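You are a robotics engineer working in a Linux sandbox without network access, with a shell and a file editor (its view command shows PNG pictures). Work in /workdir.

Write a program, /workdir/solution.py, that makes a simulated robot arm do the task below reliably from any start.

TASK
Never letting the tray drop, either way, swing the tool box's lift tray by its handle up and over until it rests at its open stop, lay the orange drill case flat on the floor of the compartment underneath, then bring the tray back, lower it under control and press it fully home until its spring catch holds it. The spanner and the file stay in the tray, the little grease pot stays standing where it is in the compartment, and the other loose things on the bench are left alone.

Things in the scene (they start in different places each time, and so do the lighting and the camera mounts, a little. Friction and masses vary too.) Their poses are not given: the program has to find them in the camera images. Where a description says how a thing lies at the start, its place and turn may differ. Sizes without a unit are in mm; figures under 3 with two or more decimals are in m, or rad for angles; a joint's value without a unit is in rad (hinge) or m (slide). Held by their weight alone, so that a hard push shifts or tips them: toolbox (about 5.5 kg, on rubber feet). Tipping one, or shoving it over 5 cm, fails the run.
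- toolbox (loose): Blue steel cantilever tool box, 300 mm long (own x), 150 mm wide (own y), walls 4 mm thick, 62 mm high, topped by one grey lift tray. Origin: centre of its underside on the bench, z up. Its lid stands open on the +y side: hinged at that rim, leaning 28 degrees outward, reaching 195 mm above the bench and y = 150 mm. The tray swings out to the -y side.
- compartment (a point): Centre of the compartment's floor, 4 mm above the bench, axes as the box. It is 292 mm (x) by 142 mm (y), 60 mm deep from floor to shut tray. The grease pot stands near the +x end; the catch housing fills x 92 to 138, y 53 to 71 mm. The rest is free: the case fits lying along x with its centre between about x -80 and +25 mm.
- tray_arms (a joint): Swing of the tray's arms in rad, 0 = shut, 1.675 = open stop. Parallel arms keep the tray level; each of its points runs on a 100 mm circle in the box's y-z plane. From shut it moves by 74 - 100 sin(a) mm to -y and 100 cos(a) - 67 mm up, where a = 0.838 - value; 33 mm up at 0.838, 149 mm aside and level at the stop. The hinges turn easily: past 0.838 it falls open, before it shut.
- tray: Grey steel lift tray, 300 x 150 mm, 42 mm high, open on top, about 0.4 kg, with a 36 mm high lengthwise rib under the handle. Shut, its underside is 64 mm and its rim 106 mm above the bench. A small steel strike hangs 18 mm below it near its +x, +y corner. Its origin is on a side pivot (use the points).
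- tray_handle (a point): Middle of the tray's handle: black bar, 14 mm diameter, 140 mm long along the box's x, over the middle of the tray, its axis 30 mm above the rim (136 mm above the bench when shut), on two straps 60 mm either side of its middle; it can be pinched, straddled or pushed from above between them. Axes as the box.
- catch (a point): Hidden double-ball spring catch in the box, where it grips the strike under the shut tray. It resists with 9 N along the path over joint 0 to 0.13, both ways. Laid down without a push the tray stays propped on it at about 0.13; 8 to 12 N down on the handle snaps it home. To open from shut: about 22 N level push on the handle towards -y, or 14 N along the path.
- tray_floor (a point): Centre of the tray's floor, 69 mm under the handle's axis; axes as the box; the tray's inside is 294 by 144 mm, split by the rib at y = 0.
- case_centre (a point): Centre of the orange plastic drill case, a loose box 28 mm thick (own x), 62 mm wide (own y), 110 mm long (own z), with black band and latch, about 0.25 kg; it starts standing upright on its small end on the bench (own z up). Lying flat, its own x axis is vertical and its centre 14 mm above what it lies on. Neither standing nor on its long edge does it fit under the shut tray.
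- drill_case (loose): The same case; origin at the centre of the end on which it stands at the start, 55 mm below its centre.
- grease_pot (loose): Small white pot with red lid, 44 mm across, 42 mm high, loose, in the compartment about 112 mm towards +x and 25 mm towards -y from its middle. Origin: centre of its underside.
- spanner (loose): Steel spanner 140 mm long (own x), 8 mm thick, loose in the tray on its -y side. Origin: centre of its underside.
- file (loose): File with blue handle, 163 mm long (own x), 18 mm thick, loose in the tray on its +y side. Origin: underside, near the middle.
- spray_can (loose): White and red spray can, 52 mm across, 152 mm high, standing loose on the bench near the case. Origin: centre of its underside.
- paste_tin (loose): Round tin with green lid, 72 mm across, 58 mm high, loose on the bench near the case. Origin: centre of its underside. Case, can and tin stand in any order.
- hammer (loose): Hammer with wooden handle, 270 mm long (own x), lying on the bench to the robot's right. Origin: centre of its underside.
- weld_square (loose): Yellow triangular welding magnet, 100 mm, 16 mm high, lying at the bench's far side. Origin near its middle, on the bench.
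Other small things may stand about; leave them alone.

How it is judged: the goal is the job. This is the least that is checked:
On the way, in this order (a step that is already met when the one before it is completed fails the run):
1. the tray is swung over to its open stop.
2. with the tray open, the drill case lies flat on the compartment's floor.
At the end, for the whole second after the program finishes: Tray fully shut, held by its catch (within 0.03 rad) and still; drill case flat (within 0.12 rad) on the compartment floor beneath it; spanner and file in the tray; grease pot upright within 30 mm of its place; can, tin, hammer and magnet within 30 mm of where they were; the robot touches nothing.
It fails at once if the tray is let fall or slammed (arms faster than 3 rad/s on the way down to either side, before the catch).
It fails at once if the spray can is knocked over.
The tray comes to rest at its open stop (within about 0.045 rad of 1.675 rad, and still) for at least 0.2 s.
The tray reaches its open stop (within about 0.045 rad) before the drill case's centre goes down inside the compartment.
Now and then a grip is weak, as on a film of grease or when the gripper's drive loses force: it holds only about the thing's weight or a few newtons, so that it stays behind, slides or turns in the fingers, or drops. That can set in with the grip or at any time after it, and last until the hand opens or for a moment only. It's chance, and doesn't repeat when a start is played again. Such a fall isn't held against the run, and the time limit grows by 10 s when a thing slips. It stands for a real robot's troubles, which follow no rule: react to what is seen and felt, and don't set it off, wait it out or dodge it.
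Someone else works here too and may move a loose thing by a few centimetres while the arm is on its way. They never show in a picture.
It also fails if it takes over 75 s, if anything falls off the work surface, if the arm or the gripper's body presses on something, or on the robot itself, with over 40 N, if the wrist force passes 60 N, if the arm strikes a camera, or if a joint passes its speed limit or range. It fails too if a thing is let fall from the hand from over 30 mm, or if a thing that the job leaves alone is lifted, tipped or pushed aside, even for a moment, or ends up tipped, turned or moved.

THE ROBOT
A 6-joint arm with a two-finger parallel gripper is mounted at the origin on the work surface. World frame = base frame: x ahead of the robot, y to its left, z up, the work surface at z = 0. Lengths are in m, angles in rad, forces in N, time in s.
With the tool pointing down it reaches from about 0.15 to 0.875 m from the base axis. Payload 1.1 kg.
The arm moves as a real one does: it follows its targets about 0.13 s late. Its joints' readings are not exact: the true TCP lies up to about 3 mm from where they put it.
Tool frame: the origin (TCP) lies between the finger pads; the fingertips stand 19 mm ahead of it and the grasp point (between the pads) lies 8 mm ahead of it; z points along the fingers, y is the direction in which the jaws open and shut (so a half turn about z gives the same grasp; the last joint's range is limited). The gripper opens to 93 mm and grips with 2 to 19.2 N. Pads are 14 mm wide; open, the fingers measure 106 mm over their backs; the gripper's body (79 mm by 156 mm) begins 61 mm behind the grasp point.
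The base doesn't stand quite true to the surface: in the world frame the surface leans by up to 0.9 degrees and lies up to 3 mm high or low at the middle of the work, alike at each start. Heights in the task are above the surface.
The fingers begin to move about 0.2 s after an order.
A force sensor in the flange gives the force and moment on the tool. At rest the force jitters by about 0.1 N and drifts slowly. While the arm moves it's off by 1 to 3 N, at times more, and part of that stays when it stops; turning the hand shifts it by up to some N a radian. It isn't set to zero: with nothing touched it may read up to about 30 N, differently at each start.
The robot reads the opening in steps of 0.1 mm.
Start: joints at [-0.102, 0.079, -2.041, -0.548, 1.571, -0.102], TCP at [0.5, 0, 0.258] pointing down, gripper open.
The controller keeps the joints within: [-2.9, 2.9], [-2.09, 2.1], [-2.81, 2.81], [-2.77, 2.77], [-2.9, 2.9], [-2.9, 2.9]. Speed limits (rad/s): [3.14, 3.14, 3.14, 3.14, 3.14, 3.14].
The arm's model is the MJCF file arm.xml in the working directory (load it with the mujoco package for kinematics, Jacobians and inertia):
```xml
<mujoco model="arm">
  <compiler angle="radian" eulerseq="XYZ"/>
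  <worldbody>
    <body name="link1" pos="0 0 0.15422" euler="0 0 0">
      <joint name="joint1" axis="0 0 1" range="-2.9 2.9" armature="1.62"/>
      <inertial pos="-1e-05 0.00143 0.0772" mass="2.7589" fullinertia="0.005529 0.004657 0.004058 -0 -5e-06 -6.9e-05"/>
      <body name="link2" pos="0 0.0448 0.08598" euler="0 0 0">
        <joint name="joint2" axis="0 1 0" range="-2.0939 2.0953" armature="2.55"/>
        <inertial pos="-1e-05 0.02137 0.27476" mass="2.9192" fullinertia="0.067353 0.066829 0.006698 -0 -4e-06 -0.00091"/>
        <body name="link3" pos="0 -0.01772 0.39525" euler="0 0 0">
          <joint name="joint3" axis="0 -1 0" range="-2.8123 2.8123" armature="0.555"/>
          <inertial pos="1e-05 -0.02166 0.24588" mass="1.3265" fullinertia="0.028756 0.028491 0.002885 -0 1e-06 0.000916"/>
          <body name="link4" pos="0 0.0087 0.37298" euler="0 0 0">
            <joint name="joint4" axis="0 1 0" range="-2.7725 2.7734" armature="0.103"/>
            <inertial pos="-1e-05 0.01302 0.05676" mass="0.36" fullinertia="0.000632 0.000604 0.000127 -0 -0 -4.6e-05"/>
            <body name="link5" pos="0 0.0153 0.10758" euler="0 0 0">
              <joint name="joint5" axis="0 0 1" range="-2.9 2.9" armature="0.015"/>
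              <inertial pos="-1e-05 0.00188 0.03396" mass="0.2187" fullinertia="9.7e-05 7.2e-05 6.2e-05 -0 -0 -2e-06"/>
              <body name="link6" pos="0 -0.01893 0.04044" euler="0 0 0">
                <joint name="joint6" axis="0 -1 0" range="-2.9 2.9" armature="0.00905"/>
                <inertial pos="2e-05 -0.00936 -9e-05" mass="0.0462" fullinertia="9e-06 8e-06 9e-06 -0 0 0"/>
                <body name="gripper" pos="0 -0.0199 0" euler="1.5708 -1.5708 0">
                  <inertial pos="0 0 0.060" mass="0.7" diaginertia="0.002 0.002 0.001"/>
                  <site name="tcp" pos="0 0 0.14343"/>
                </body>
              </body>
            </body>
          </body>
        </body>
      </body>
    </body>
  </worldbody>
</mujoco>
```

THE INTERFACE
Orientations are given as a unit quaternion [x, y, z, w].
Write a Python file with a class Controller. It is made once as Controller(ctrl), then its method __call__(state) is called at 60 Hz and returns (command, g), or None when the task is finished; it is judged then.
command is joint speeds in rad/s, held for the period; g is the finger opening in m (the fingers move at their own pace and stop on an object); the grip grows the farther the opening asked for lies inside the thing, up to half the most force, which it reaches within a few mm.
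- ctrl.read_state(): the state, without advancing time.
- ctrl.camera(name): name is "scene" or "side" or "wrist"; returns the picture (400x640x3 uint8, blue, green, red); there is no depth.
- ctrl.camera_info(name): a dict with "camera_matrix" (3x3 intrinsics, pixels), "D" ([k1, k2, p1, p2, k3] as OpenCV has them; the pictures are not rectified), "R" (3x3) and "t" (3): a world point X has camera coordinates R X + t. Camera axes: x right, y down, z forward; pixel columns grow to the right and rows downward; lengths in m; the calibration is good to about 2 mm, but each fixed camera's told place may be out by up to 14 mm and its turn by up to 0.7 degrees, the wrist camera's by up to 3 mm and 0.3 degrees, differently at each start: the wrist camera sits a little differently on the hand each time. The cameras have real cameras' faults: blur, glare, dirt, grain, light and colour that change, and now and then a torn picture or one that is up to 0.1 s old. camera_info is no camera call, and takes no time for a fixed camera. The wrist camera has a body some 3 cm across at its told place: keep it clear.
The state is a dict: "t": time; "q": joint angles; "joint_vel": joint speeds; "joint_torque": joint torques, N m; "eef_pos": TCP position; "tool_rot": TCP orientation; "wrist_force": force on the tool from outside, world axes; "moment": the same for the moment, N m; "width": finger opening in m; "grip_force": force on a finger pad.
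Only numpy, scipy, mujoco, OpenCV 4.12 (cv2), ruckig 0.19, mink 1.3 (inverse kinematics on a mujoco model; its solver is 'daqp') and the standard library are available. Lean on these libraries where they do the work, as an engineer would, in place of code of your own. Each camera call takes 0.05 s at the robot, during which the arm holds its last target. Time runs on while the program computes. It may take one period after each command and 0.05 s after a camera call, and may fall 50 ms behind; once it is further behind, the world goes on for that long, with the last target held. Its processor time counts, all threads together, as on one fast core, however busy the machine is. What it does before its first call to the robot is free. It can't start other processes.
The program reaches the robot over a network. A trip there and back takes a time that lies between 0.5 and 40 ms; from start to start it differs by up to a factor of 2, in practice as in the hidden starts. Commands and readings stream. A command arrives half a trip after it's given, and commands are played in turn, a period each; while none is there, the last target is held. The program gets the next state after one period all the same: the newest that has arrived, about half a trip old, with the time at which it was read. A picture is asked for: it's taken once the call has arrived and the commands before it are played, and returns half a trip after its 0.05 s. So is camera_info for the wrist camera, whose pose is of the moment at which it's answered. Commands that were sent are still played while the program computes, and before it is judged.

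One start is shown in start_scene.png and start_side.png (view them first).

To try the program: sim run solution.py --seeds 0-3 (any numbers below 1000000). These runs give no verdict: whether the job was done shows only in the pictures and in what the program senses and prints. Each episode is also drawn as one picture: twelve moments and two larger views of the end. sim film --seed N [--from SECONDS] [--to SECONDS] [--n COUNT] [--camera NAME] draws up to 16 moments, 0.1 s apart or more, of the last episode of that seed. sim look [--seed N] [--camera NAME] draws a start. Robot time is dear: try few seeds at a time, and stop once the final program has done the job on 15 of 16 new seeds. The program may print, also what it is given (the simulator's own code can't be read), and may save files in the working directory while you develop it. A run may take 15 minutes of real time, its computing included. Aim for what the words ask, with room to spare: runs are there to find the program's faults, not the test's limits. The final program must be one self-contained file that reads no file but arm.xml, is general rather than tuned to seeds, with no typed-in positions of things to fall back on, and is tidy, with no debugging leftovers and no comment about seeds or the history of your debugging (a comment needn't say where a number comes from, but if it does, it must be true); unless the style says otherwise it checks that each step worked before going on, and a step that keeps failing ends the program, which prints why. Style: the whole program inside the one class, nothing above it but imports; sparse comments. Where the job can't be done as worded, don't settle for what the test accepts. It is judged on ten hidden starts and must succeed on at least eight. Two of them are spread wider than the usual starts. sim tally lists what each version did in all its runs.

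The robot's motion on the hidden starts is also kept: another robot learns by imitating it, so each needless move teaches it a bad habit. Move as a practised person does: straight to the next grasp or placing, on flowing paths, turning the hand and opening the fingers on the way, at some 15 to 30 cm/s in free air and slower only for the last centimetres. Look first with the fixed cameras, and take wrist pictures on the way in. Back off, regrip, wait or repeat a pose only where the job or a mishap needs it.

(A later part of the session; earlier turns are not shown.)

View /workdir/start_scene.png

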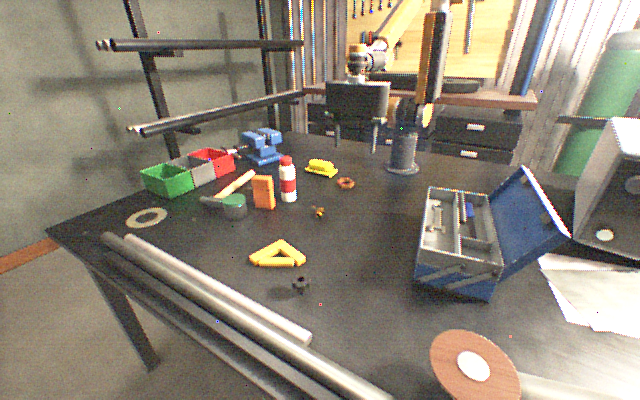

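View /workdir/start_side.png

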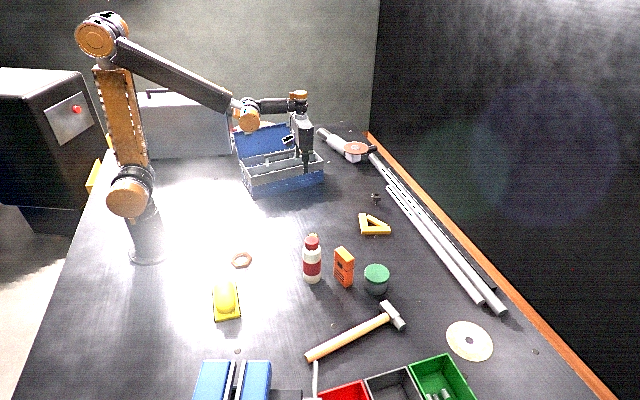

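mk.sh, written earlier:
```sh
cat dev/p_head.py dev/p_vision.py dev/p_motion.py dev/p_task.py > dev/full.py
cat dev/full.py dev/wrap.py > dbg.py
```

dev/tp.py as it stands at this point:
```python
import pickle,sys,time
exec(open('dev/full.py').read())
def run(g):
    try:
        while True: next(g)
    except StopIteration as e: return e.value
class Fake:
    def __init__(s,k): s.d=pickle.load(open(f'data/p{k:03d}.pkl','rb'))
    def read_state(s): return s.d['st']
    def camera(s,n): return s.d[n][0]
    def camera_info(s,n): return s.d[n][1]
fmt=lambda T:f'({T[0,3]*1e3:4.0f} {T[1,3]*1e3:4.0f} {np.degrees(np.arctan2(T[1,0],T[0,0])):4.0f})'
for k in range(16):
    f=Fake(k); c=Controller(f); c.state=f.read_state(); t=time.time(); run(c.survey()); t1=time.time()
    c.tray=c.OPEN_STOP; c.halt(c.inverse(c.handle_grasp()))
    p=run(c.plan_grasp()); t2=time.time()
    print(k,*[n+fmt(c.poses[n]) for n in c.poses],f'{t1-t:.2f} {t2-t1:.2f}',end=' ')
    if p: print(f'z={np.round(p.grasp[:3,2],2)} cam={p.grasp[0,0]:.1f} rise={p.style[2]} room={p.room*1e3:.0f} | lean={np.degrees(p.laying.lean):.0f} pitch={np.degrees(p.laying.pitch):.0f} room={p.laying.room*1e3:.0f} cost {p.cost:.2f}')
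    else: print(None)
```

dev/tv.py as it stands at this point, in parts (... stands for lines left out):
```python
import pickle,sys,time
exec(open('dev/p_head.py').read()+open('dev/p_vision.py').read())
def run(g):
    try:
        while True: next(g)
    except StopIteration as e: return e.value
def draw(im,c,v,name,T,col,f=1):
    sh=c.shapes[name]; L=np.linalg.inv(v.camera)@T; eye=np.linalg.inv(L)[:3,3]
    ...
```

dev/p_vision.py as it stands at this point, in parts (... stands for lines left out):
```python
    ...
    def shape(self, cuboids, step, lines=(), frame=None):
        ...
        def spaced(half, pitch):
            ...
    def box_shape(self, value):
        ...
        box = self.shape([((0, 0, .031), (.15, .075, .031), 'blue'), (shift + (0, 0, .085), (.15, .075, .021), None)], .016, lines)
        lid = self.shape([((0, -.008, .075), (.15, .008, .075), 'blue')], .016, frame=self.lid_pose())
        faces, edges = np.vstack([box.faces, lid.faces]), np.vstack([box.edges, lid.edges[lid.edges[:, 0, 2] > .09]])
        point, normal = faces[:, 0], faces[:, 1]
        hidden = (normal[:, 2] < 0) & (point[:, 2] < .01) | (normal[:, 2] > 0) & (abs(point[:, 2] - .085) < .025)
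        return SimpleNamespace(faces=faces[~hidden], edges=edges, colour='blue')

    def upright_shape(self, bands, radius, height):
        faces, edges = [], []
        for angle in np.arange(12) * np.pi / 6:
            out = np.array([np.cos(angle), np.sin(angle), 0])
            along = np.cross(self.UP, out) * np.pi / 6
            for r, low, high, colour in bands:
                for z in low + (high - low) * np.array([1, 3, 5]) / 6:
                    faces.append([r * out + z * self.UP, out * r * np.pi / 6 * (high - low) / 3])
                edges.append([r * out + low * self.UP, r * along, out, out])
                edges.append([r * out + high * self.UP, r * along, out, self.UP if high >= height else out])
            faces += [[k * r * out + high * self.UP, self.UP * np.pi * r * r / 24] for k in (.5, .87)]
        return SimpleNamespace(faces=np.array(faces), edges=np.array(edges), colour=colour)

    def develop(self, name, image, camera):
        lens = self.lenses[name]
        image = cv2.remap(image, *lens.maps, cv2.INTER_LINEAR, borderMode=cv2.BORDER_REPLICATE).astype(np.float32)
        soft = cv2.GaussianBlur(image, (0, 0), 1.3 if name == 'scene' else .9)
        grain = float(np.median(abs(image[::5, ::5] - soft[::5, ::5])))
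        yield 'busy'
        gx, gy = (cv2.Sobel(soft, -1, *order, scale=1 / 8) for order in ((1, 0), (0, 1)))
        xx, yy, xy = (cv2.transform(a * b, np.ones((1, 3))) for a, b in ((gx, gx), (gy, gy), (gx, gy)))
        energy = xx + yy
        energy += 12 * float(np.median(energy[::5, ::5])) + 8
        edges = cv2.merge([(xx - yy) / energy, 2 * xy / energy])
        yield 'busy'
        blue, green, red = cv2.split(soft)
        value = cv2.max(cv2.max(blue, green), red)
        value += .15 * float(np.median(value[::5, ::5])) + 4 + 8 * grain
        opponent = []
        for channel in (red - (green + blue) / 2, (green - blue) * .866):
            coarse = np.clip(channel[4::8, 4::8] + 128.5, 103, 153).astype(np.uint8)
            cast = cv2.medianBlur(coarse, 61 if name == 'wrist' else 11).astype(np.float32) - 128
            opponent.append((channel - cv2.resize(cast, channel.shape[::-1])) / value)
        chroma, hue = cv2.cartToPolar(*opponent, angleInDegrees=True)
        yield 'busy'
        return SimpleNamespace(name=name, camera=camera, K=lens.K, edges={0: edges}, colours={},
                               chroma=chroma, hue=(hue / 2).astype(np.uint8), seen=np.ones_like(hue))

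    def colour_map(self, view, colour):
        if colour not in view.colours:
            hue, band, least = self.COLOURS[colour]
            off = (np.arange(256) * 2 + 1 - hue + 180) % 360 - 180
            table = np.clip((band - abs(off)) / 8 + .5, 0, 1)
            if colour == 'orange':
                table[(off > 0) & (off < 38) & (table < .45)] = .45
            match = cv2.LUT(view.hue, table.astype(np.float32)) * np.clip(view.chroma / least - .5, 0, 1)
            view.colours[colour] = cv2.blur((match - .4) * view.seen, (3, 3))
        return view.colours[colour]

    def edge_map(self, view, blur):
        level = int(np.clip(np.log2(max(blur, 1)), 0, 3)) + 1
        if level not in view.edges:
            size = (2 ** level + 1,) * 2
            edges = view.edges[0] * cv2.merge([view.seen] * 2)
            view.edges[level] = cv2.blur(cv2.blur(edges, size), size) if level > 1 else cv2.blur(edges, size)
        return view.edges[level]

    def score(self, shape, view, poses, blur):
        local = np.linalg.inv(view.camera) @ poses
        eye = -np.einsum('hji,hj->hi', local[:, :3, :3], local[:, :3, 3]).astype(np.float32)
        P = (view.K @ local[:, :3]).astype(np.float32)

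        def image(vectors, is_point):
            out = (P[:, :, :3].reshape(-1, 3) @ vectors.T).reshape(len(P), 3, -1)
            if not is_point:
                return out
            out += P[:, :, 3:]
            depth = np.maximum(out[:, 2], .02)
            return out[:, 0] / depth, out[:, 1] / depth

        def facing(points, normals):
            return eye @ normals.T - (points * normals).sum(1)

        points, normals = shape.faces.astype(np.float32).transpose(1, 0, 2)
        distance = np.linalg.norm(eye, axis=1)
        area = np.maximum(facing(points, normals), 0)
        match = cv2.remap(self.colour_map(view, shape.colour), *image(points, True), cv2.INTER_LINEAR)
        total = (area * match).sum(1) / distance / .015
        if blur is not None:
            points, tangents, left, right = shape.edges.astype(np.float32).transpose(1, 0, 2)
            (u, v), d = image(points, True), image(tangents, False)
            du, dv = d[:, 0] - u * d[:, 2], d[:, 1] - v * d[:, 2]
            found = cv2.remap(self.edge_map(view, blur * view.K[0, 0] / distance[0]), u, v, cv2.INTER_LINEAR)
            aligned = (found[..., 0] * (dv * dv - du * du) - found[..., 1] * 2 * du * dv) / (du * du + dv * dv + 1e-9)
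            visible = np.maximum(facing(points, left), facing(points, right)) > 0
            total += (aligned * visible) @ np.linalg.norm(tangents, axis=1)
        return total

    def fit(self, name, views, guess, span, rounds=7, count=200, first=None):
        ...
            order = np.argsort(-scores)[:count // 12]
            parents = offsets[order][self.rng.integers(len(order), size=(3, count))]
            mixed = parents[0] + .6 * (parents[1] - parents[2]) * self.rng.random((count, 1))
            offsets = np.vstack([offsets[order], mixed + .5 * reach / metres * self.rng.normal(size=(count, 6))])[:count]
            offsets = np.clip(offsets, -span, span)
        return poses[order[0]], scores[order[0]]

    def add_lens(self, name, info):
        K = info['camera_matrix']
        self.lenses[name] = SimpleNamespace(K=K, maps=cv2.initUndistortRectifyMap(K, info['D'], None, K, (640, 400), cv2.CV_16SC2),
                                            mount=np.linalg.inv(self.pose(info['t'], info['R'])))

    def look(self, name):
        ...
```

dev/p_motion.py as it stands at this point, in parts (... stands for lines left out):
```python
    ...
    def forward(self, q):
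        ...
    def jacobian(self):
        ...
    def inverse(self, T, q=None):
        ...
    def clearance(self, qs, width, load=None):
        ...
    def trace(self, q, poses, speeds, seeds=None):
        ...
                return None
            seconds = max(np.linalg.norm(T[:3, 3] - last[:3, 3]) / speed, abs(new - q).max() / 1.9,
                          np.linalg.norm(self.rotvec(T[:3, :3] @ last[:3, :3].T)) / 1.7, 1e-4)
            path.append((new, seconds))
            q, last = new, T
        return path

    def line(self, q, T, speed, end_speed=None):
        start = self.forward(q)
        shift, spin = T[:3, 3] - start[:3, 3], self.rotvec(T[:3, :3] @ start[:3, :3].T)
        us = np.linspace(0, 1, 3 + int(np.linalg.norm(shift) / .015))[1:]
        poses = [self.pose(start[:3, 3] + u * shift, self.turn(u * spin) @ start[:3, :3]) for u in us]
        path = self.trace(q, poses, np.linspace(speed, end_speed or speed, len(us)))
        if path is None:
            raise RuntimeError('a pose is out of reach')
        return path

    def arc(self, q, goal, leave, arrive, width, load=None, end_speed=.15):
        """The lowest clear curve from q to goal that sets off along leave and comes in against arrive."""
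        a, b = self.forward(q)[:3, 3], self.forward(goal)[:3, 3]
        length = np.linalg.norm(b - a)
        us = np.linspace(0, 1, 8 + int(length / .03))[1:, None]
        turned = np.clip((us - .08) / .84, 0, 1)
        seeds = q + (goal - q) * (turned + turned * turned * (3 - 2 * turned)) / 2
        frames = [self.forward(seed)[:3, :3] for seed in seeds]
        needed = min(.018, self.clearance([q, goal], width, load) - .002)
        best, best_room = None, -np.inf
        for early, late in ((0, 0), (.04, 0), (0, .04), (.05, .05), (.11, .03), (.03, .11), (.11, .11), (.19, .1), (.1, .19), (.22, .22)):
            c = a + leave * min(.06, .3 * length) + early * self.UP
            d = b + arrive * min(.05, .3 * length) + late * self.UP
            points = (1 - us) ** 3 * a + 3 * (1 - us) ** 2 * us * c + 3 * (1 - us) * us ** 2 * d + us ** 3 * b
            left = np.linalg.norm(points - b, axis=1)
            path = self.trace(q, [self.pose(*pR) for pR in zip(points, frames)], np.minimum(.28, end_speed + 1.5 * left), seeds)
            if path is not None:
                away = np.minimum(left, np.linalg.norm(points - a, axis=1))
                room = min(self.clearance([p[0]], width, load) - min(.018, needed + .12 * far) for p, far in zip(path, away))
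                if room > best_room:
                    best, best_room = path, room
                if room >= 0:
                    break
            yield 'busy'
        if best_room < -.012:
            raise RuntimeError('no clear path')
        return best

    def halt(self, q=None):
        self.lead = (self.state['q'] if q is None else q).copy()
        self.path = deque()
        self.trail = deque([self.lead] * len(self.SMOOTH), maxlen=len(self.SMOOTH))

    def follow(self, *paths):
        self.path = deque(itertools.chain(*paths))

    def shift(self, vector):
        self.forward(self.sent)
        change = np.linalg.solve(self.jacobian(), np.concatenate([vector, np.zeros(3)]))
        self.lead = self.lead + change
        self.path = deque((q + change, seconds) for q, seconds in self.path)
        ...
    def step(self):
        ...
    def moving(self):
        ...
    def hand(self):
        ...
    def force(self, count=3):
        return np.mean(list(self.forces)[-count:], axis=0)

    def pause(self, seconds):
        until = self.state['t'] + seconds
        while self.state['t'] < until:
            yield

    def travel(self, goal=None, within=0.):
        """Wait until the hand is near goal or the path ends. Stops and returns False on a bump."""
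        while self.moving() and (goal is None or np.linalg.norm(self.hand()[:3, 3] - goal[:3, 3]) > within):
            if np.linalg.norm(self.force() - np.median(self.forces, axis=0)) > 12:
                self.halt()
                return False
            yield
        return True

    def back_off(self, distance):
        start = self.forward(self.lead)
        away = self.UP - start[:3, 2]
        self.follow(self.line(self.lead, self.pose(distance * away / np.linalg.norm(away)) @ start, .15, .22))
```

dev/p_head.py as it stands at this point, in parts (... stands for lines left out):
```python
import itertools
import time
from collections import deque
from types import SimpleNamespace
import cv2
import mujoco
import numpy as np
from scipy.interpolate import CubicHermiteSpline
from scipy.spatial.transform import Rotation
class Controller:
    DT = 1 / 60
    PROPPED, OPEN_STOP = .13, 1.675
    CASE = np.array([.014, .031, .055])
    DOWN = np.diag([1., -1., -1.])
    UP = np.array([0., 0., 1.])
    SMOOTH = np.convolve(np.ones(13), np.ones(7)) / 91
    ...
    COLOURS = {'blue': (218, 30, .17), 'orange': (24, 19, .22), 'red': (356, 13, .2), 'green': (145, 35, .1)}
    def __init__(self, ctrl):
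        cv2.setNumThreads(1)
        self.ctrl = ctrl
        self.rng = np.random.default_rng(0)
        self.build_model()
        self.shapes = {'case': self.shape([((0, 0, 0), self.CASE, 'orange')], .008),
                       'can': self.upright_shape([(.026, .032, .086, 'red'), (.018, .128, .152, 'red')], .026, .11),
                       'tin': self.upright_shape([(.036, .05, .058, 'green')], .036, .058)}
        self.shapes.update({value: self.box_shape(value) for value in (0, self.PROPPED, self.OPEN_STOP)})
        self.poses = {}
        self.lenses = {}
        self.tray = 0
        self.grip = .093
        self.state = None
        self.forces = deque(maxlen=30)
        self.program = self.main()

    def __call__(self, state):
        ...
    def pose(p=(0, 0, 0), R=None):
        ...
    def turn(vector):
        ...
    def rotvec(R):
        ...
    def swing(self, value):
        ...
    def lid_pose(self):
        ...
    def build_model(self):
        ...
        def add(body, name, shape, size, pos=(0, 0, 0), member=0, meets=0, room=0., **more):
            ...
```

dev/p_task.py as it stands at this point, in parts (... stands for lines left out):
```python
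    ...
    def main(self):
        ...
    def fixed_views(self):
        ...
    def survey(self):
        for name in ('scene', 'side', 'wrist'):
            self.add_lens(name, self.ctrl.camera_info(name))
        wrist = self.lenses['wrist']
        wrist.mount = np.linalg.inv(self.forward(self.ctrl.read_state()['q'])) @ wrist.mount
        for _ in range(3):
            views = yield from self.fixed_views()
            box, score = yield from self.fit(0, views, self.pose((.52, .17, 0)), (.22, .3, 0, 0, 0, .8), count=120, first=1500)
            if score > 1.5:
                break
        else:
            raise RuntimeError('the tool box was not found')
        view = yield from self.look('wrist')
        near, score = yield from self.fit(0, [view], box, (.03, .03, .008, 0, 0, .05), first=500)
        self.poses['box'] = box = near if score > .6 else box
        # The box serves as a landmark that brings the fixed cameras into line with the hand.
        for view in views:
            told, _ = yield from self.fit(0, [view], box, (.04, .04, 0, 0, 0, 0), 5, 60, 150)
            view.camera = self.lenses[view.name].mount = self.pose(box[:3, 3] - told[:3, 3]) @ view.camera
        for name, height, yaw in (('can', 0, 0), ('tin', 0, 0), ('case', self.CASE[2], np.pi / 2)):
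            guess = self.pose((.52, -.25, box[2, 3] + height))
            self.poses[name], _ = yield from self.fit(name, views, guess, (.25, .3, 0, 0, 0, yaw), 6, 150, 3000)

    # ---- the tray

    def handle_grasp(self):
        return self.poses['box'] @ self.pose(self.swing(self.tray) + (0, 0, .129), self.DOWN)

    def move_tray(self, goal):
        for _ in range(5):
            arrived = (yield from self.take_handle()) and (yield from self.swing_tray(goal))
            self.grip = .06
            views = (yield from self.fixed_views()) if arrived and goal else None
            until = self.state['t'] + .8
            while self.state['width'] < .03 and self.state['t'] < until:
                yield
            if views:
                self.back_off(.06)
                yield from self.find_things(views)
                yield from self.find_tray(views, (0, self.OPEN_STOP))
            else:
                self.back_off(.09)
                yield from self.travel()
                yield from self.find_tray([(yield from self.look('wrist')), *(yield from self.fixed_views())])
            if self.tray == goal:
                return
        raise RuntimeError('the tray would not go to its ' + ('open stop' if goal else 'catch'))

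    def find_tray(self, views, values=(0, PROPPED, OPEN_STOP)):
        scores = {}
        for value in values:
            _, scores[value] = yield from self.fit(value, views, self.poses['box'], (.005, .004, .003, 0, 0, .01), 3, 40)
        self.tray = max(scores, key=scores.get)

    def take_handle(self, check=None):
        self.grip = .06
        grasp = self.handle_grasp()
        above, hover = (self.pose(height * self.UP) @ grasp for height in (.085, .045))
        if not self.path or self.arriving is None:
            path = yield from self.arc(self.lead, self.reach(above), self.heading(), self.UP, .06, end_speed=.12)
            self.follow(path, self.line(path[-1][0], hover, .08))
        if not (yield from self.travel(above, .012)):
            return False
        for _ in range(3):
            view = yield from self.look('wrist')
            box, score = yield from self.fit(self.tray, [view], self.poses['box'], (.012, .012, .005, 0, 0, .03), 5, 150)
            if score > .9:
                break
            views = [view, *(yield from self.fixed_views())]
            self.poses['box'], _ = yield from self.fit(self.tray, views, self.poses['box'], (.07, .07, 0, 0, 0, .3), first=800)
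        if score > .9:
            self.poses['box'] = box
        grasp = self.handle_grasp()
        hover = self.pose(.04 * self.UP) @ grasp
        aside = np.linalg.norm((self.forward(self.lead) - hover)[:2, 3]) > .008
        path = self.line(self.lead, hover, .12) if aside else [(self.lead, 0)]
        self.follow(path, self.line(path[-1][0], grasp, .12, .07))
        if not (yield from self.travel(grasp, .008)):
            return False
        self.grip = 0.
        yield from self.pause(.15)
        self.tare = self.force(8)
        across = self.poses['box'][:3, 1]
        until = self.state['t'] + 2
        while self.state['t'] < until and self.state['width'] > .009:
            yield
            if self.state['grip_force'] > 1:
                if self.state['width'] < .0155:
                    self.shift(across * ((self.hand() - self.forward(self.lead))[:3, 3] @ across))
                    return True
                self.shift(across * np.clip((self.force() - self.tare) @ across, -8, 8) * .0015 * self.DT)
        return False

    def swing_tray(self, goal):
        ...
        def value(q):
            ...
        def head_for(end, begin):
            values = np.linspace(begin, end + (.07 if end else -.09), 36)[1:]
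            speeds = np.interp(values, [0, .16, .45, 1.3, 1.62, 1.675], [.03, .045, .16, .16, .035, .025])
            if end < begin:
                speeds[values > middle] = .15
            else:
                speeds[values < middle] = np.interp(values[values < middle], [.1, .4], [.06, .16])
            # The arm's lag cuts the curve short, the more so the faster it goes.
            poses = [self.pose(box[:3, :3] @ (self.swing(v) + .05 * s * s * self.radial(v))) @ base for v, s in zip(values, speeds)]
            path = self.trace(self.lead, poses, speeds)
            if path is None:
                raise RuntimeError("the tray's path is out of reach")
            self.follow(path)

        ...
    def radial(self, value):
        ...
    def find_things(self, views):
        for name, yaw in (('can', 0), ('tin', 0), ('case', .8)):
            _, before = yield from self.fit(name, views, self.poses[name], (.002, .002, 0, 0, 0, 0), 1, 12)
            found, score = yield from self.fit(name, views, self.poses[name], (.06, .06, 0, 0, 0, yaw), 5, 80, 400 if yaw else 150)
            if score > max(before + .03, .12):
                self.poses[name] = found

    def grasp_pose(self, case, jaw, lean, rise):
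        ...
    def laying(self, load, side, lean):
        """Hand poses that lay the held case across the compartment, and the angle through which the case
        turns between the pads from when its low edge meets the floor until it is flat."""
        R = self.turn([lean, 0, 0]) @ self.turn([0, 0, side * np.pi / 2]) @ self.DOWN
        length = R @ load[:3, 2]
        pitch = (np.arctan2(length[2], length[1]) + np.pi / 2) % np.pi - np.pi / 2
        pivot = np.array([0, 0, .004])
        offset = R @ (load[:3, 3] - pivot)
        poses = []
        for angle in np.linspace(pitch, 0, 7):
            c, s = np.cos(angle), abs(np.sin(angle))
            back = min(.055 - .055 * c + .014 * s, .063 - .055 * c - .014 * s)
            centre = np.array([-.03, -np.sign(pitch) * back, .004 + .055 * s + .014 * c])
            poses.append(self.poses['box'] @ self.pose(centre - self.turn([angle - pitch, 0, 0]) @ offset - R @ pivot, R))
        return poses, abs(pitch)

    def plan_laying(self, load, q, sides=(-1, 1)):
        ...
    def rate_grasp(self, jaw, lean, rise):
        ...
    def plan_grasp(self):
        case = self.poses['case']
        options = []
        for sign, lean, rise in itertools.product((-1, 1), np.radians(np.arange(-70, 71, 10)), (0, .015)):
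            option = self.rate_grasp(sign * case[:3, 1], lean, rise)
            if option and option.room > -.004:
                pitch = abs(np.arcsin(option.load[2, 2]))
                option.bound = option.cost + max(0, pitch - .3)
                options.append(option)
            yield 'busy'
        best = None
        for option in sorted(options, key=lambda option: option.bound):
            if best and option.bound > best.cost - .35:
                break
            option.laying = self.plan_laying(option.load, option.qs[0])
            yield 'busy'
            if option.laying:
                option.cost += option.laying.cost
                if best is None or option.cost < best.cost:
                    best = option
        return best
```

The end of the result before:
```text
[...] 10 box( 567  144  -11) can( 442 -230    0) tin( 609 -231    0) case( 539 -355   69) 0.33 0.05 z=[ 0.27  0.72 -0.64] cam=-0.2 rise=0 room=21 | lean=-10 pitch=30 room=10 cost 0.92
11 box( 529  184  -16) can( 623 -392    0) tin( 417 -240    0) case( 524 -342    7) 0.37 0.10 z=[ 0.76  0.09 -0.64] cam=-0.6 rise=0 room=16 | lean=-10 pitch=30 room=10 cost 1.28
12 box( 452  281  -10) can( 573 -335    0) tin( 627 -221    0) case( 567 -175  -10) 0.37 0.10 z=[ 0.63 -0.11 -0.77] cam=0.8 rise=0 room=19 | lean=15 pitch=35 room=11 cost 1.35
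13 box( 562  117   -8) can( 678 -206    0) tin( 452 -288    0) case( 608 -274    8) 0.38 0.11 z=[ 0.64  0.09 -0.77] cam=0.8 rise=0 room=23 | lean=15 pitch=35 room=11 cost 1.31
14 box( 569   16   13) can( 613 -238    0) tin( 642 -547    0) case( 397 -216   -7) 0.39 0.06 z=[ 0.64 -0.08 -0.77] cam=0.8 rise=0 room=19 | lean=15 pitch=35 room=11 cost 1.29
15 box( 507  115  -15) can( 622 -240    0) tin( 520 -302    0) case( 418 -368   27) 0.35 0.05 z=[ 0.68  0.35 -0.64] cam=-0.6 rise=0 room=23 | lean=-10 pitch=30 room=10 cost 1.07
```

```bash
cd /workdir; cat > dev/ty.py <<'E'
src=open('dev/tp.py').read(); exec(src[:src.index('for k in range(16)')])
tiles=[]
for k in range(16):
    f=Fake(k); c=Controller(f); c.state=f.read_state(); run(c.survey()); V=run(c.fixed_views())
    T=c.poses['case']; out=[]
    for y in range(-60,91,10):
        G=c.pose(T[:3,3],c.turn([0,0,np.radians(y)])); out.append((*run(c.fit('case',V,G,(.02,.02,0,0,0,0),5,100)),y))
    b=max(out,key=lambda o:o[1])
    print(k,fmt(T),b[2],' '.join(f'{o[1]*100:3.0f}' for o in out))
    if k in (2,9,10,13,5,8):
        row=[]
        for v in V:
            x=v.K@(np.linalg.inv(v.camera)@T)[:3,3]; u,w=(x[:2]/x[2]).astype(int)
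            im=cv2.remap(f.d[v.name][0],*c.lenses[v.name].maps,1); cm=cv2.cvtColor(((c.colour_map(v,'orange')+.4)*255).clip(0,255).astype(np.uint8),8)
            for a in (im,cm):
                a=cv2.resize(a,None,fx=5,fy=5,interpolation=cv2.INTER_CUBIC); L=np.linalg.inv(v.camera)@b[0]; eye=np.linalg.inv(L)[:3,3]
                for p,t,n1,n2 in c.shapes['case'].edges:
                    if max((eye-p)@n1,(eye-p)@n2)>0:
                        x=v.K@(L[:3,:3]@p+L[:3,3]); cv2.circle(a,tuple(((x[:2]/x[2]+.5)*5).astype(int)),1,(255,0,0),-1)
                row.append(a[w*5-150:w*5+150,u*5-120:u*5+120])
        tiles.append(np.hstack(row))
cv2.imwrite('v.png',np.vstack([np.hstack(tiles[i:i+2]) for i in (0,2,4)]))
E
OPENBLAS_NUM_THREADS=1 python dev/ty.py
```

View /workdir/v.png

```text
0 ( 439 -167   -7) -10  32  34  46  56  78  89  83  62  57  44  43  40  40  44  43  39
1 ( 522 -253  -12) -10  35  46  57  76  85 103  81  75  73  72  71  67  65  52  55  50
2 ( 600 -232  -31) -30  48  62  77  92  76  50  43  31  31  33  32  32  34  32  31  33
3 ( 521 -264   -4) 0  31  31  33  40  49  67  70  54  41  46  41  26  28  24  36  32
4 ( 606 -343  -14) -10  26  36  42  43  59  61  50  38  39  38  38  27  27  30  27  26
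5 ( 492 -503  -26) -30  37  37  38  63  60  41  37  31  23  23  22  31  38  27  24  21
6 ( 517 -179   -7) -10  50  49  61  72  91 110 103  81  77  76  66  63  63  55  61  56
7 ( 657 -195   29) 30  48  41  40  41  57  67  87 105 113 116 111 106 106 102  94  84
8 ( 555 -412    1) 0  34  29  31  29  45  56  66  60  49  44  42  38  38  37  36  33
9 ( 655 -270   12) 10  52  36  25  38  56  62  89 101  96  94  96  86  89  93  82  70
10 ( 539 -355   69) 70  42  33  40  41  51  58  65  75  85  87  83  86  88  90  81  71
11 ( 524 -342    7) 10  45  41  42  51  59  83 100 106  93  86  83  82  84  69  68  62
12 ( 567 -175  -10) -10  43  43  59  67  83 102  92  86  86  82  68  79  79  64  59  53
13 ( 608 -274    8) 10  31  35  21  25  44  41  59  63  55  50  50  41  50  55  45  36
14 ( 397 -216   -7) 0  28  30  35  45  64  70  74  60  56  48  47  44  43  47  40  40
15 ( 418 -368   27) 30  33  26  25  34  46  66  67  65  78  83  76  69  72  71  70  65
```

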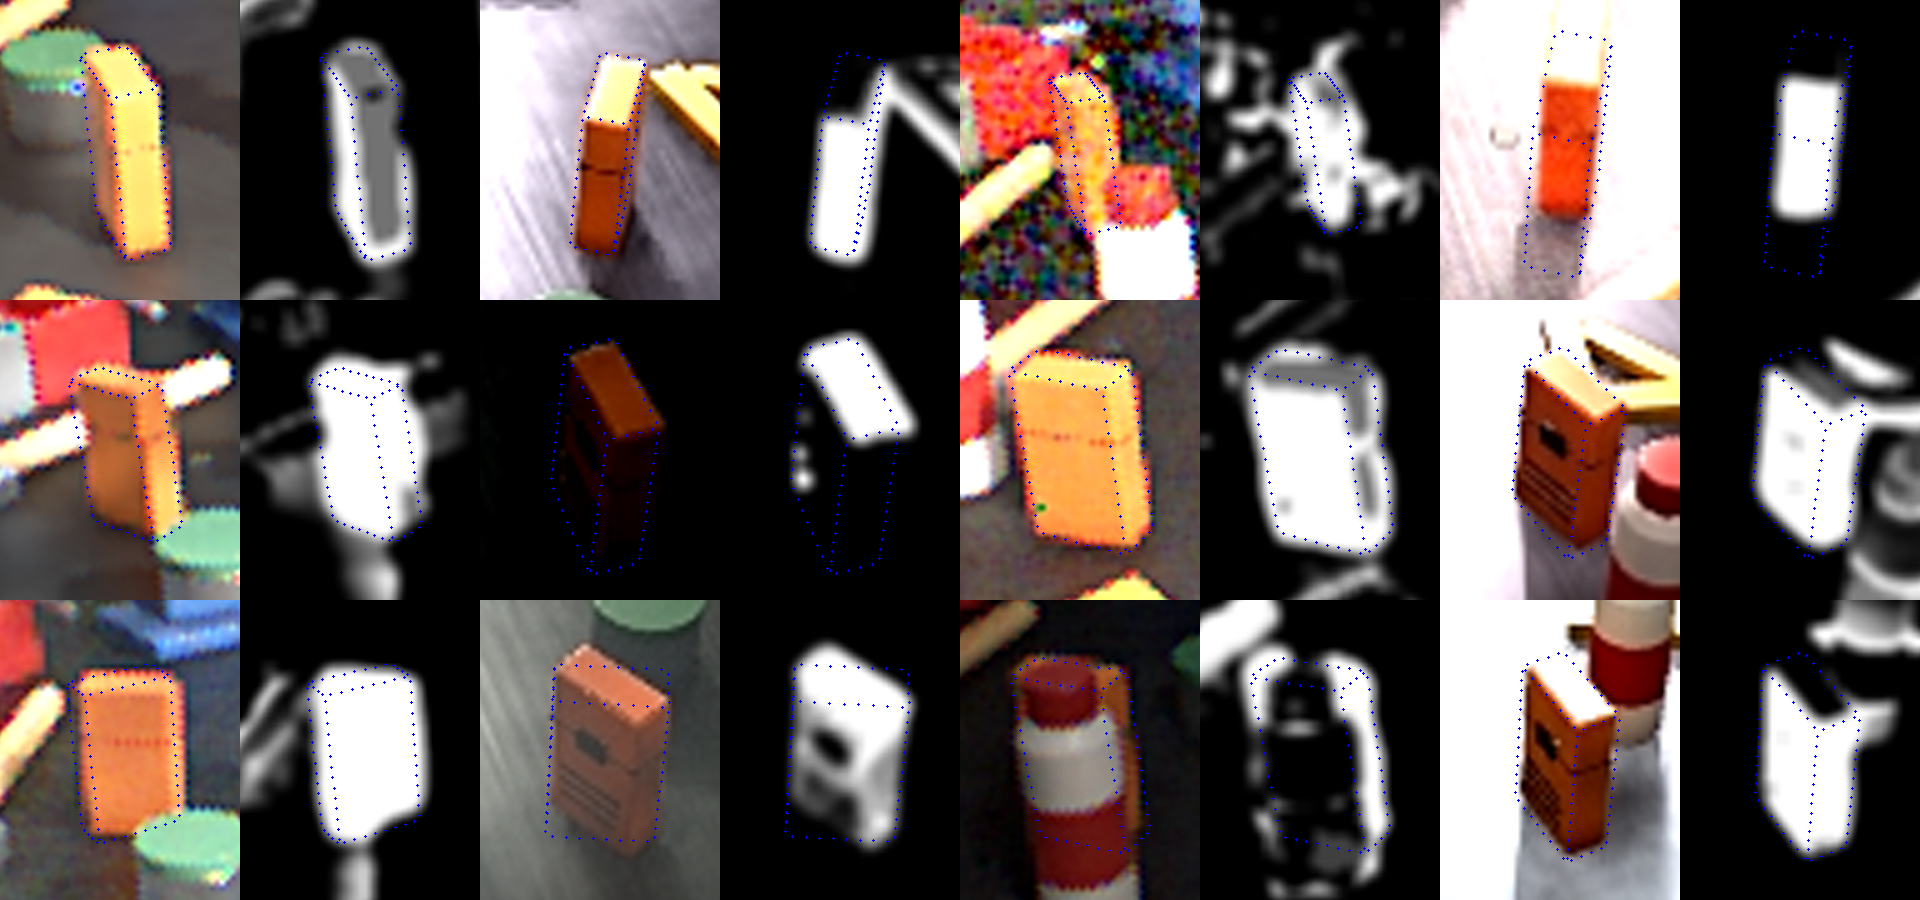

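```bash
cd /workdir; python - <<'E'
v=open('dev/p_vision.py').read()
v=v.replace("""        value += .15""","""        unclipped = np.clip((250 - cv2.min(cv2.min(blue, green), red)) / 30, .2, 1)
        value += .15""")
v=v.replace("seen=np.ones_like(hue))","unclipped=unclipped, seen=np.ones_like(hue))")
v=v.replace("(match - .4) * view.seen","(match - .4 * view.unclipped) * view.seen")
v=v.replace("""        if blur is not None:
            points, tangents, left, right = shape.edges.astype(np.float32).transpose(1, 0, 2)
            (u, v), d = image(points, True), image(tangents, False)
            du, dv = d[:, 0] - u * d[:, 2], d[:, 1] - v * d[:, 2]
            found = cv2.remap(self.edge_map(view, blur * view.K[0, 0] / distance[0]), u, v, cv2.INTER_LINEAR)
            aligned = (found[..., 0] * (dv * dv - du * du) - found[..., 1] * 2 * du * dv) / (du * du + dv * dv + 1e-9)
            visible = np.maximum(facing(points, left), facing(points, right)) > 0
            total += (aligned * visible) @ np.linalg.norm(tangents, axis=1)
        return total
""","""        points, tangents, left, right = shape.edges.astype(np.float32).transpose(1, 0, 2)
        (u, v), d = image(points, True), image(tangents, False)
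        du, dv = d[:, 0] - u * d[:, 2], d[:, 1] - v * d[:, 2]
        found = cv2.remap(self.edge_map(view, blur * view.K[0, 0] / distance[0]), u, v, cv2.INTER_LINEAR)
        aligned = (found[..., 0] * (dv * dv - du * du) - found[..., 1] * 2 * du * dv) / (du * du + dv * dv + 1e-9)
        visible = np.maximum(facing(points, left), facing(points, right)) > 0
        return total + (aligned * visible) @ np.linalg.norm(tangents, axis=1)
""")
v=v.replace("(area * match).sum(1) / distance / .015","(area * match).sum(1) / distance / .02")
v=v.replace("""    def add_lens(""","""    def case_yaw(self, views, case):
        \"\"\"The standing case's pose with its yaw refined; each camera may place it a little differently.\"\"\"
        yaws, steps = np.radians(np.arange(-90, 90, 5)), np.linspace(-.012, .012, 7)
        poses = np.tile(case, (len(yaws), len(steps) ** 2, 1, 1))
        poses[..., :3, :3] = Rotation.from_rotvec(np.outer(yaws, self.UP)).as_matrix()[:, None]
        poses[..., :2, 3] += list(itertools.product(steps, steps))
        total = np.zeros(len(yaws))
        for view, part in itertools.product(views, np.split(np.arange(len(yaws)), 4)):
            total[part] += self.score(self.shapes['case'], view, poses[part].reshape(-1, 4, 4), 0).reshape(len(part), -1).max(1)
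            yield 'busy'
        return self.pose(case[:3, 3], poses[total.argmax(), 0, :3, :3])

    def add_lens(""")
open('dev/p_vision.py','w').write(v)

m=open('dev/p_motion.py').read()
m=m.replace('''    def arc(self, q, goal, leave, arrive, width, load=None, end_speed=.15):
        """The lowest clear curve from q to goal that sets off along leave and comes in against arrive."""
''','''    def arc(self, goal, arrive, width, load=None, end_speed=.12):
        """Extend the path to goal by the lowest clear curve that comes in against the direction arrive."""
        q, leave = self.end(), self.leaving
''')
m=m.replace("""            raise RuntimeError('no clear path')
        return best
""","""            raise RuntimeError('no clear path')
        self.path.extend(best)
        self.leaving = np.zeros(3)
""")
m=m.replace("def line(self, q, T, speed, end_speed=None):\n","def line(self, T, speed, end_speed=None):\n        q = self.end()\n")
m=m.replace("""            raise RuntimeError('a pose is out of reach')
        return path
""","""            raise RuntimeError('a pose is out of reach')
        self.path.extend(path)
""")
m=m.replace("""    def follow(self, *paths):
        self.path = deque(itertools.chain(*paths))
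""","""    def end(self):
        return self.path[-1][0] if self.path else self.lead

    def reach(self, T):
        q = self.inverse(T)
        if q is None:
            raise RuntimeError('a pose is out of reach')
        return q
""")
m=m[:m.index("    def back_off")]+'''    def back_off(self, distance, direction=None):
        start = self.forward(self.end())
        self.leaving = -start[:3, 2] if direction is None else direction
        self.line(self.pose(distance * self.leaving) @ start, .14, .22)

    def release(self, width):
        self.grip = width
        least, until = min(width - .003, self.state['width'] + .007), self.state['t'] + .8
        while self.state['width'] < least and self.state['t'] < until:
            yield

'''
m=m.replace("def travel(self, goal=None, within=0.):","def travel(self, goal=None, within=0., holding=False):").replace("Stops and returns False on a bump.","Stops and returns False on a bump or a loss.")
m=m.replace("""                return False
            yield
        return True""","""                return False
            if holding and self.state['width'] < self.held_width - .008:
                self.path.clear()
                return False
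            yield
        return True""")
open('dev/p_motion.py','w').write(m)
h=open('dev/p_head.py').read()
h=h.replace("        self.state = None\n","        self.leaving = np.zeros(3)\n        self.state = None\n")
open('dev/p_head.py','w').write(h)

t=open('dev/p_task.py').read()
a=t.index("        for name, height, yaw in (('can'"); b=t.index("    # ---- the tray")
t=t[:a]+'''        case, _ = yield from self.fit('case', views, self.pose((.52, -.25, box[2, 3] + self.CASE[2])), (.27, .32, 0, 0, 0, np.pi / 2), 6, 150, 4000)
        self.poses['case'] = yield from self.case_yaw(views, case)
        for name in ('can', 'tin'):
            self.poses[name], _ = yield from self.fit(name, views, self.pose((*case[:2, 3], box[2, 3])), (.3, .27, 0, 0, 0, 0), 5, 120, 3000)

'''+t[b:]
t=t.replace("""            self.grip = .06
            views = (yield from self.fixed_views()) if arrived and goal else None
            until = self.state['t'] + .8
            while self.state['width'] < .03 and self.state['t'] < until:
                yield
            if views:
                self.back_off(.06)
                yield from self.find_things(views)
                yield from self.find_tray(views, (0, self.OPEN_STOP))
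            else:
                self.back_off(.09)
""","""            if arrived and goal:
                self.grip = .07
                yield
                views = yield from self.fixed_views()
                yield from self.release(.07)
                self.back_off(.05)
                yield from self.find_tray(views, (0, self.OPEN_STOP))
                yield from self.find_things(views)
            else:
                yield from self.release(.06)
                self.back_off(.085)
""")
t=t.replace("def take_handle(self, check=None):","def take_handle(self):")
t=t.replace("""        if not self.path or self.arriving is None:
            path = yield from self.arc(self.lead, self.reach(above), self.heading(), self.UP, .06, end_speed=.12)
            self.follow(path, self.line(path[-1][0], hover, .08))
""","""        yield from self.arc(self.reach(above), self.UP, .06)
        self.line(hover, .08)
""")
t=t.replace("""        hover = self.pose(.04 * self.UP) @ grasp
        aside = np.linalg.norm((self.forward(self.lead) - hover)[:2, 3]) > .008
        path = self.line(self.lead, hover, .12) if aside else [(self.lead, 0)]
        self.follow(path, self.line(path[-1][0], grasp, .12, .07))
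""","""        self.close_in(grasp)
""")
t=t.replace("""            self.follow(path)
""","""            self.path = deque(path)
""")
t=t.replace("""    def take_handle(""","""    def close_in(self, grasp):
        self.path.clear()
        if np.linalg.norm((np.linalg.inv(grasp) @ self.forward(self.lead))[:2, 3]) > .009:
            self.line(grasp @ self.pose((0, 0, -.045)), .12)
        self.line(grasp, .11, .07)

    def take_handle(""")
t=t.replace("""                self.poses[name] = found
""","""                self.poses[name] = (yield from self.case_yaw(views, found)) if yaw else found
""").replace("score > max(before + .03, .12)","score > max(before + .08, .12)").replace("(.002, .002, 0, 0, 0, 0), 1, 12)","(.004, .004, 0, 0, 0, yaw), 3, 36)")
t=t.replace("""        poses = []
        for angle in np.linspace(pitch, 0, 7):
            c, s = np.cos(angle), abs(np.sin(angle))
            back = min(.055 - .055 * c + .014 * s, .063 - .055 * c - .014 * s)
""","""        slide = max(0, .028 * abs(np.sin(pitch)) - .008)
        poses = []
        for angle in np.linspace(pitch, 0, 7):
            c, s = np.cos(angle), abs(np.sin(angle))
            back = .055 - .055 * c + .014 * s - slide * min(1, abs(angle) / min(.5, abs(pitch) + 1e-6))
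""")
t+='''    def stow_case(self):
        for _ in range(5):
            if (yield from self.pick()) and (yield from self.place()):
                return
            yield from self.find_case()
            if self.stowed(self.poses['case']):
                return
        raise RuntimeError('the case could not be laid in the compartment')

    def stowed(self, case):
        local = np.linalg.inv(self.poses['box']) @ case
        return abs(local[2, 0]) > np.cos(.2) and (abs(local[:3, 3] - (0, 0, .018)) < (.12, .045, .011)).all()

    def pick(self):
        self.grip = .09
        for _ in range(4):
            plan = yield from self.plan_grasp()
            if plan is None:
                raise RuntimeError('there is no room to grasp the case')
            self.note('plan', plan.grasp[:3, 2], plan.grasp[:3, 0], plan.style[2], plan.room, plan.laying.lean, plan.laying.pitch, plan.cost)
            yield from self.arc(plan.qs[2], -plan.grasp[:3, 2], .09)
            self.line(self.forward(plan.qs[1]), .08)
            if not (yield from self.travel(self.forward(plan.qs[2]), .008)):
                return False
            view = yield from self.look('wrist')
            expected = self.poses['case']
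            tilt = 0 if abs(expected[2, :3]).max() > .99 else .3
            case, score = yield from self.fit('case', [view], expected, (.06, .06, .006 + .05 * tilt, tilt, tilt, .7), 8, 200, 1200)
            if score < .3:
                self.path.clear()
                return False
            self.poses['case'] = case
            for name in ('can', 'tin'):
                found, score = yield from self.fit(name, [view], self.poses[name], (.05, .05, 0, 0, 0, 0), 4, 60, 150)
                if score > .12:
                    self.poses[name] = found
            update = self.rate_grasp(*plan.style)
            change = np.linalg.inv(expected) @ case
            if update and update.room > min(plan.room, .008) - .004 and np.linalg.norm(change[:3, 3]) < .025 and change[1, 1] > .95:
                break
            self.path.clear()
            self.leaving = -plan.grasp[:3, 2]
        else:
            return False
        self.close_in(update.grasp)
        if not (yield from self.travel(update.grasp, .008)):
            return False
        self.grip = .04
        until = self.state['t'] + 1
        while self.state['t'] < until and not (self.state['grip_force'] > 5 and self.state['width'] < .066):
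            yield
        self.held_width = self.state['width']
        self.load = np.linalg.inv(self.hand()) @ case
        self.load[1, 3] = 0
        return .056 < self.held_width < .068

    def place(self):
        self.back_off(.025, self.UP)
        plan = self.plan_laying(self.load, self.lead)
        if plan is None:
            raise RuntimeError('the compartment is out of reach')
        entry, low = (self.pose(height * self.UP) @ plan.poses[0] for height in (.075, .03))
        yield from self.arc(self.reach(entry), self.UP, .062, self.load, .14)
        self.line(low, .09)
        if not (yield from self.travel(entry, .025, True)):
            return False
        view = yield from self.look('wrist')
        view.camera = self.lenses['wrist'].mount
        load, score = yield from self.fit('case', [view], self.load, (.008, .003, .008, 0, .15, 0), 4, 100)
        turned, better = yield from self.fit('case', [view], self.load, (.05, .002, .05, 0, 1.5, 0), 6, 120, 800)
        self.load = turned if better > score + .08 else load
        plan = self.plan_laying(self.load, self.lead, (plan.side,))
        self.note('lay', plan.lean, plan.pitch, plan.room, self.load[:3, 3])
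        self.path.clear()
        near = self.pose(.006 * self.UP) @ plan.poses[0]
        self.line(near, .11, .06)
        press = self.pose(-.012 * self.UP) @ plan.poses[-1]
        self.path.extend(self.trace(self.end(), plan.poses + [press], [.06, .06, .06, .06, .05, .04, .03, .02]))
        if not (yield from self.travel(near, .012, True)):
            return False
        tare = self.force(8)
        while self.moving():
            yield
            push = self.force() - tare
            height = self.hand()[2, 3] - plan.poses[-1][2, 3]
            if push[2] > (12 if height < .006 else 22) or np.linalg.norm(push) > 30 or self.state['width'] < .05:
                break
        self.halt()
        yield from self.release(.08)
        view = yield from self.look('wrist')
        self.back_off(.07)
        flat = plan.poses[-1] @ self.load
        flat[:3, :3] = self.turn(np.cross(flat[:3, 0], self.UP) * np.sign(flat[2, 0]) / np.sinc(plan.pitch / np.pi)) @ flat[:3, :3]
        flat[:3, 3] = (self.poses['box'] @ (-.03, 0, .018, 1))[:3]
        self.poses['case'], score = yield from self.fit('case', [view], flat, (.025, .025, .02, .5, .5, .5), 8, 150, 600)
        return score > .3 and self.stowed(self.poses['case'])

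    def find_case(self):
        around = self.hand()[:3, 3]
        yield from self.release(.09)
        self.back_off(float(np.clip(.2 - self.forward(self.end())[2, 3], .01, .08)))
        yield from self.travel()
        views = [(yield from self.look('wrist')), *(yield from self.fixed_views())]
        best = None
        for resting, height in (((0, 0, 0), .055), ((0, np.pi / 2, 0), .014), ((np.pi / 2, 0, 0), .031)):
            for low, rise in ((0, .006), (.06, .055)):
                guess = self.pose((*around[:2], self.poses['box'][2, 3] + height + low), self.turn(resting))
                case, score = yield from self.fit('case', views, guess, (.2, .22, rise, 0, 0, np.pi / 2), 7, 150, 3000)
                tilted, better = yield from self.fit('case', views, case, (.02, .02, .025, .7, .7, .4), 7, 150, 500)
                case, score = (tilted, better - .12) if better - .12 > score else (case, score)
                if best is None or score > best[1]:
                    best = case, score
        if best[1] < .3:
            raise RuntimeError('the case is lost from sight')
        self.poses['case'] = best[0]
'''
open('dev/p_task.py','w').write(t)
E
sh dev/mk.sh; OPENBLAS_NUM_THREADS=1 python dev/tp.py
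```

```text
0 box( 563  187  -16) case( 440 -166   -5) can( 607 -260    0) tin( 511 -342    0) 0.43 0.15 z=[ 0.64 -0.06 -0.77] cam=0.8 rise=0 room=19 | lean=15 pitch=35 room=11 cost 1.43
1 box( 555  133   16) case( 522 -252  -10) can( 654 -274    0) tin( 546 -361    0) 0.43 0.09 z=[ 0.49 -0.09 -0.87] cam=0.9 rise=0 room=15 | lean=15 pitch=45 room=11 cost 1.47
2 box( 535  215  -13) case( 600 -232  -30) can( 459 -214    0) tin( 526 -372    0) 0.39 0.08 z=[-0.56  0.32 -0.77] cam=0.7 rise=0 room=19 | lean=-10 pitch=40 room=10 cost 1.36
3 box( 530   30    3) case( 522 -264    0) can( 632 -211    0) tin( 423 -221    0) 0.41 0.26 z=[ 0.5   0.   -0.87] cam=-0.9 rise=0.015 room=5 | lean=0 pitch=60 room=11 cost 3.16
4 box( 568  104  -14) case( 607 -342  -10) can( 525 -326    0) tin( 450 -244    0) 0.42 0.10 z=[-0.49  0.09 -0.87] cam=0.9 rise=0 room=15 | lean=-10 pitch=50 room=9 cost 1.76
5 box( 490  253   -7) case( 491 -503  -30) can( 661 -267    0) tin( 622 -667    0) 0.45 0.08 z=[ 0.56 -0.32 -0.77] cam=0.7 rise=0 room=19 | lean=15 pitch=35 room=10 cost 1.30
6 box( 503  191   -4) case( 518 -177   -5) can( 604 -235    0) tin( 591 -344    0) 0.42 0.08 z=[ 0.64 -0.06 -0.77] cam=0.8 rise=0 room=19 | lean=15 pitch=35 room=11 cost 1.33
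7 box( 534  207   -9) case( 657 -195   30) can( 471 -234    0) tin( 558 -377    0) 0.40 0.12 z=[-0.66 -0.38 -0.64] cam=0.6 rise=0 room=16 | lean=0 pitch=40 room=10 cost 1.30
8 box( 554  206   10) case( 555 -412    0) can( 422 -249    0) tin( 619 -267    0) 0.39 0.10 z=[ 0.64  0.   -0.77] cam=0.8 rise=0 room=20 | lean=15 pitch=35 room=11 cost 1.25
9 box( 517  140   10) case( 655 -271   10) can( 657 -383    0) tin( 469 -225    0) 0.43 0.07 z=[-0.63 -0.11 -0.77] cam=-0.8 rise=0 room=19 | lean=15 pitch=35 room=11 cost 1.47
10 box( 567  145  -11) case( 542 -348   55) can( 441 -231    0) tin( 608 -231    0) 0.39 0.06 z=[ 0.44  0.63 -0.64] cam=-0.4 rise=0 room=20 | lean=-10 pitch=30 room=10 cost 0.96
11 box( 528  184  -16) case( 523 -342    5) can( 623 -391    0) tin( 417 -240    0) 0.44 0.15 z=[ 0.76  0.07 -0.64] cam=-0.6 rise=0 room=14 | lean=-10 pitch=30 room=10 cost 1.33
12 box( 452  281  -11) case( 566 -177  -10) can( 572 -336    0) tin( 616 -266    0) 0.38 0.08 z=[ 0.63 -0.11 -0.77] cam=0.8 rise=0 room=23 | lean=15 pitch=35 room=11 cost 1.33
13 box( 562  117   -8) case( 611 -272    5) can( 678 -206    0) tin( 454 -287    0) 0.38 0.14 z=[ 0.64  0.06 -0.77] cam=0.8 rise=0 room=19 | lean=15 pitch=35 room=11 cost 1.32
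14 box( 569   17   13) case( 398 -215   -5) can( 613 -238    0) tin( 265 -202    0) 0.37 0.13 z=[ 0.5  -0.04 -0.87] cam=0.9 rise=0 room=15 | lean=15 pitch=45 room=11 cost 1.53
15 box( 507  116  -15) case( 418 -368   25) can( 623 -240    0) tin( 521 -302    0) 0.43 0.09 z=[ 0.69  0.32 -0.64] cam=-0.6 rise=0 room=23 | lean=-10 pitch=30 room=10 cost 1.08
<string>:740: RuntimeWarning: invalid value encountered in arcsin
```

```bash
cd /workdir; python - <<'E'
v=open('dev/p_vision.py').read()
v=v.replace("def upright_shape(self, bands, radius, height):","def upright_shape(self, bands, radius, height):")
v=v.replace("""            faces += [[k * r""","""            edges.append([radius * out, radius * along, out, out])
            edges += [[radius * out + k * height * self.UP, .1 * height * self.UP, out, out] for k in (.3, .7)]
            faces += [[k * r""")
v=v.replace("def score(self, shape, view, poses, blur):","def score(self, shape, view, poses, blur, fill=1.):").replace("(area * match).sum(1) / distance / .02","fill * (area * match).sum(1) / distance / .02")
v=v.replace("reshape(-1, 4, 4), 0)","reshape(-1, 4, 4), 0, .3)")
open('dev/p_vision.py','w').write(v)
t=open('dev/p_task.py').read()
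t=t.replace("abs(np.arcsin(option.load[2, 2]))","np.arcsin(min(1, abs(option.load[2, 2])))")
t=t.replace("""            self.poses[name], _ = yield from self.fit(name, views, self.pose((*case[:2, 3], box[2, 3])), (.3, .27, 0, 0, 0, 0), 5, 120, 3000)
""","""            guess = self.pose((case[0, 3] / 2 + .26, case[1, 3] / 2 - .14, box[2, 3]))
            self.poses[name], score = yield from self.fit(name, views, guess, (.24, .22, 0, 0, 0, 0), 5, 150, 4000)
            print(name,round(score,2),end=' ')
""")
open('dev/p_task.py','w').write(t)
E
sh dev/mk.sh; OPENBLAS_NUM_THREADS=1 python dev/tp.py | cut -c1-130
```

```text
can 0.43 tin 0.4 0 box( 563  187  -16) case( 440 -166   -5) can( 607 -261    0) tin( 512 -342    0) 0.42 0.11 z=[ 0.64 -0.06 -0.77
can 0.5 tin 0.31 1 box( 555  133   16) case( 522 -252  -10) can( 656 -274    0) tin( 544 -365    0) 0.41 0.08 z=[ 0.49 -0.09 -0.87
can 0.56 tin 0.47 2 box( 535  215  -13) case( 600 -232  -30) can( 459 -214    0) tin( 526 -373    0) 0.44 0.09 z=[-0.56  0.32 -0.7
can 0.49 tin 0.52 3 box( 530   30    3) case( 522 -264    0) can( 631 -214    0) tin( 425 -220    0) 0.40 0.22 z=[ 0.5   0.   -0.8
can 0.38 tin 0.36 4 box( 568  104  -14) case( 607 -342  -10) can( 534 -309    0) tin( 451 -243    0) 0.55 0.12 z=[-0.49  0.09 -0.8
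can 0.37 tin 0.33 5 box( 490  253   -7) case( 491 -503  -30) can( 674 -248    0) tin( 495 -276    0) 0.41 0.06 z=[ 0.56 -0.32 -0.7
can 0.5 tin 0.52 6 box( 503  191   -4) case( 518 -177   -5) can( 604 -235    0) tin( 591 -344    0) 0.43 0.07 z=[ 0.64 -0.06 -0.77
can 0.51 tin 0.4 7 box( 534  207   -9) case( 657 -195   30) can( 471 -234    0) tin( 559 -377    0) 0.46 0.10 z=[-0.66 -0.38 -0.64
can 0.43 tin 0.53 8 box( 554  206   10) case( 555 -412    0) can( 422 -247    0) tin( 618 -267    0) 0.45 0.14 z=[ 0.64  0.   -0.7
can 0.53 tin 0.48 9 box( 517  140   10) case( 655 -271   10) can( 658 -382    0) tin( 469 -225    0) 0.44 0.08 z=[-0.63 -0.11 -0.7
can 0.4 tin 0.56 10 box( 567  145  -11) case( 542 -348   55) can( 441 -231    0) tin( 608 -231    0) 0.46 0.07 z=[ 0.44  0.63 -0.6
can 0.46 tin 0.43 11 box( 528  184  -16) case( 523 -342    5) can( 622 -391    0) tin( 422 -239    0) 0.45 0.11 z=[ 0.76  0.07 -0.
can 0.4 tin 0.3 12 box( 452  281  -11) case( 566 -177  -10) can( 573 -335    0) tin( 626 -229    0) 0.44 0.09 z=[ 0.63 -0.11 -0.77
can 0.49 tin 0.54 13 box( 562  117   -8) case( 611 -272    5) can( 678 -207    0) tin( 453 -288    0) 0.47 0.12 z=[ 0.64  0.06 -0.
can 0.39 tin 0.16 14 box( 569   17   13) case( 398 -215   -5) can( 613 -239    0) tin( 550 -340    0) 0.41 0.07 z=[ 0.64 -0.06 -0.
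can 0.53 tin 0.37 15 box( 507  116  -15) case( 418 -368   25) can( 623 -241    0) tin( 521 -303    0) 0.41 0.08 z=[ 0.69  0.32 -0.
```

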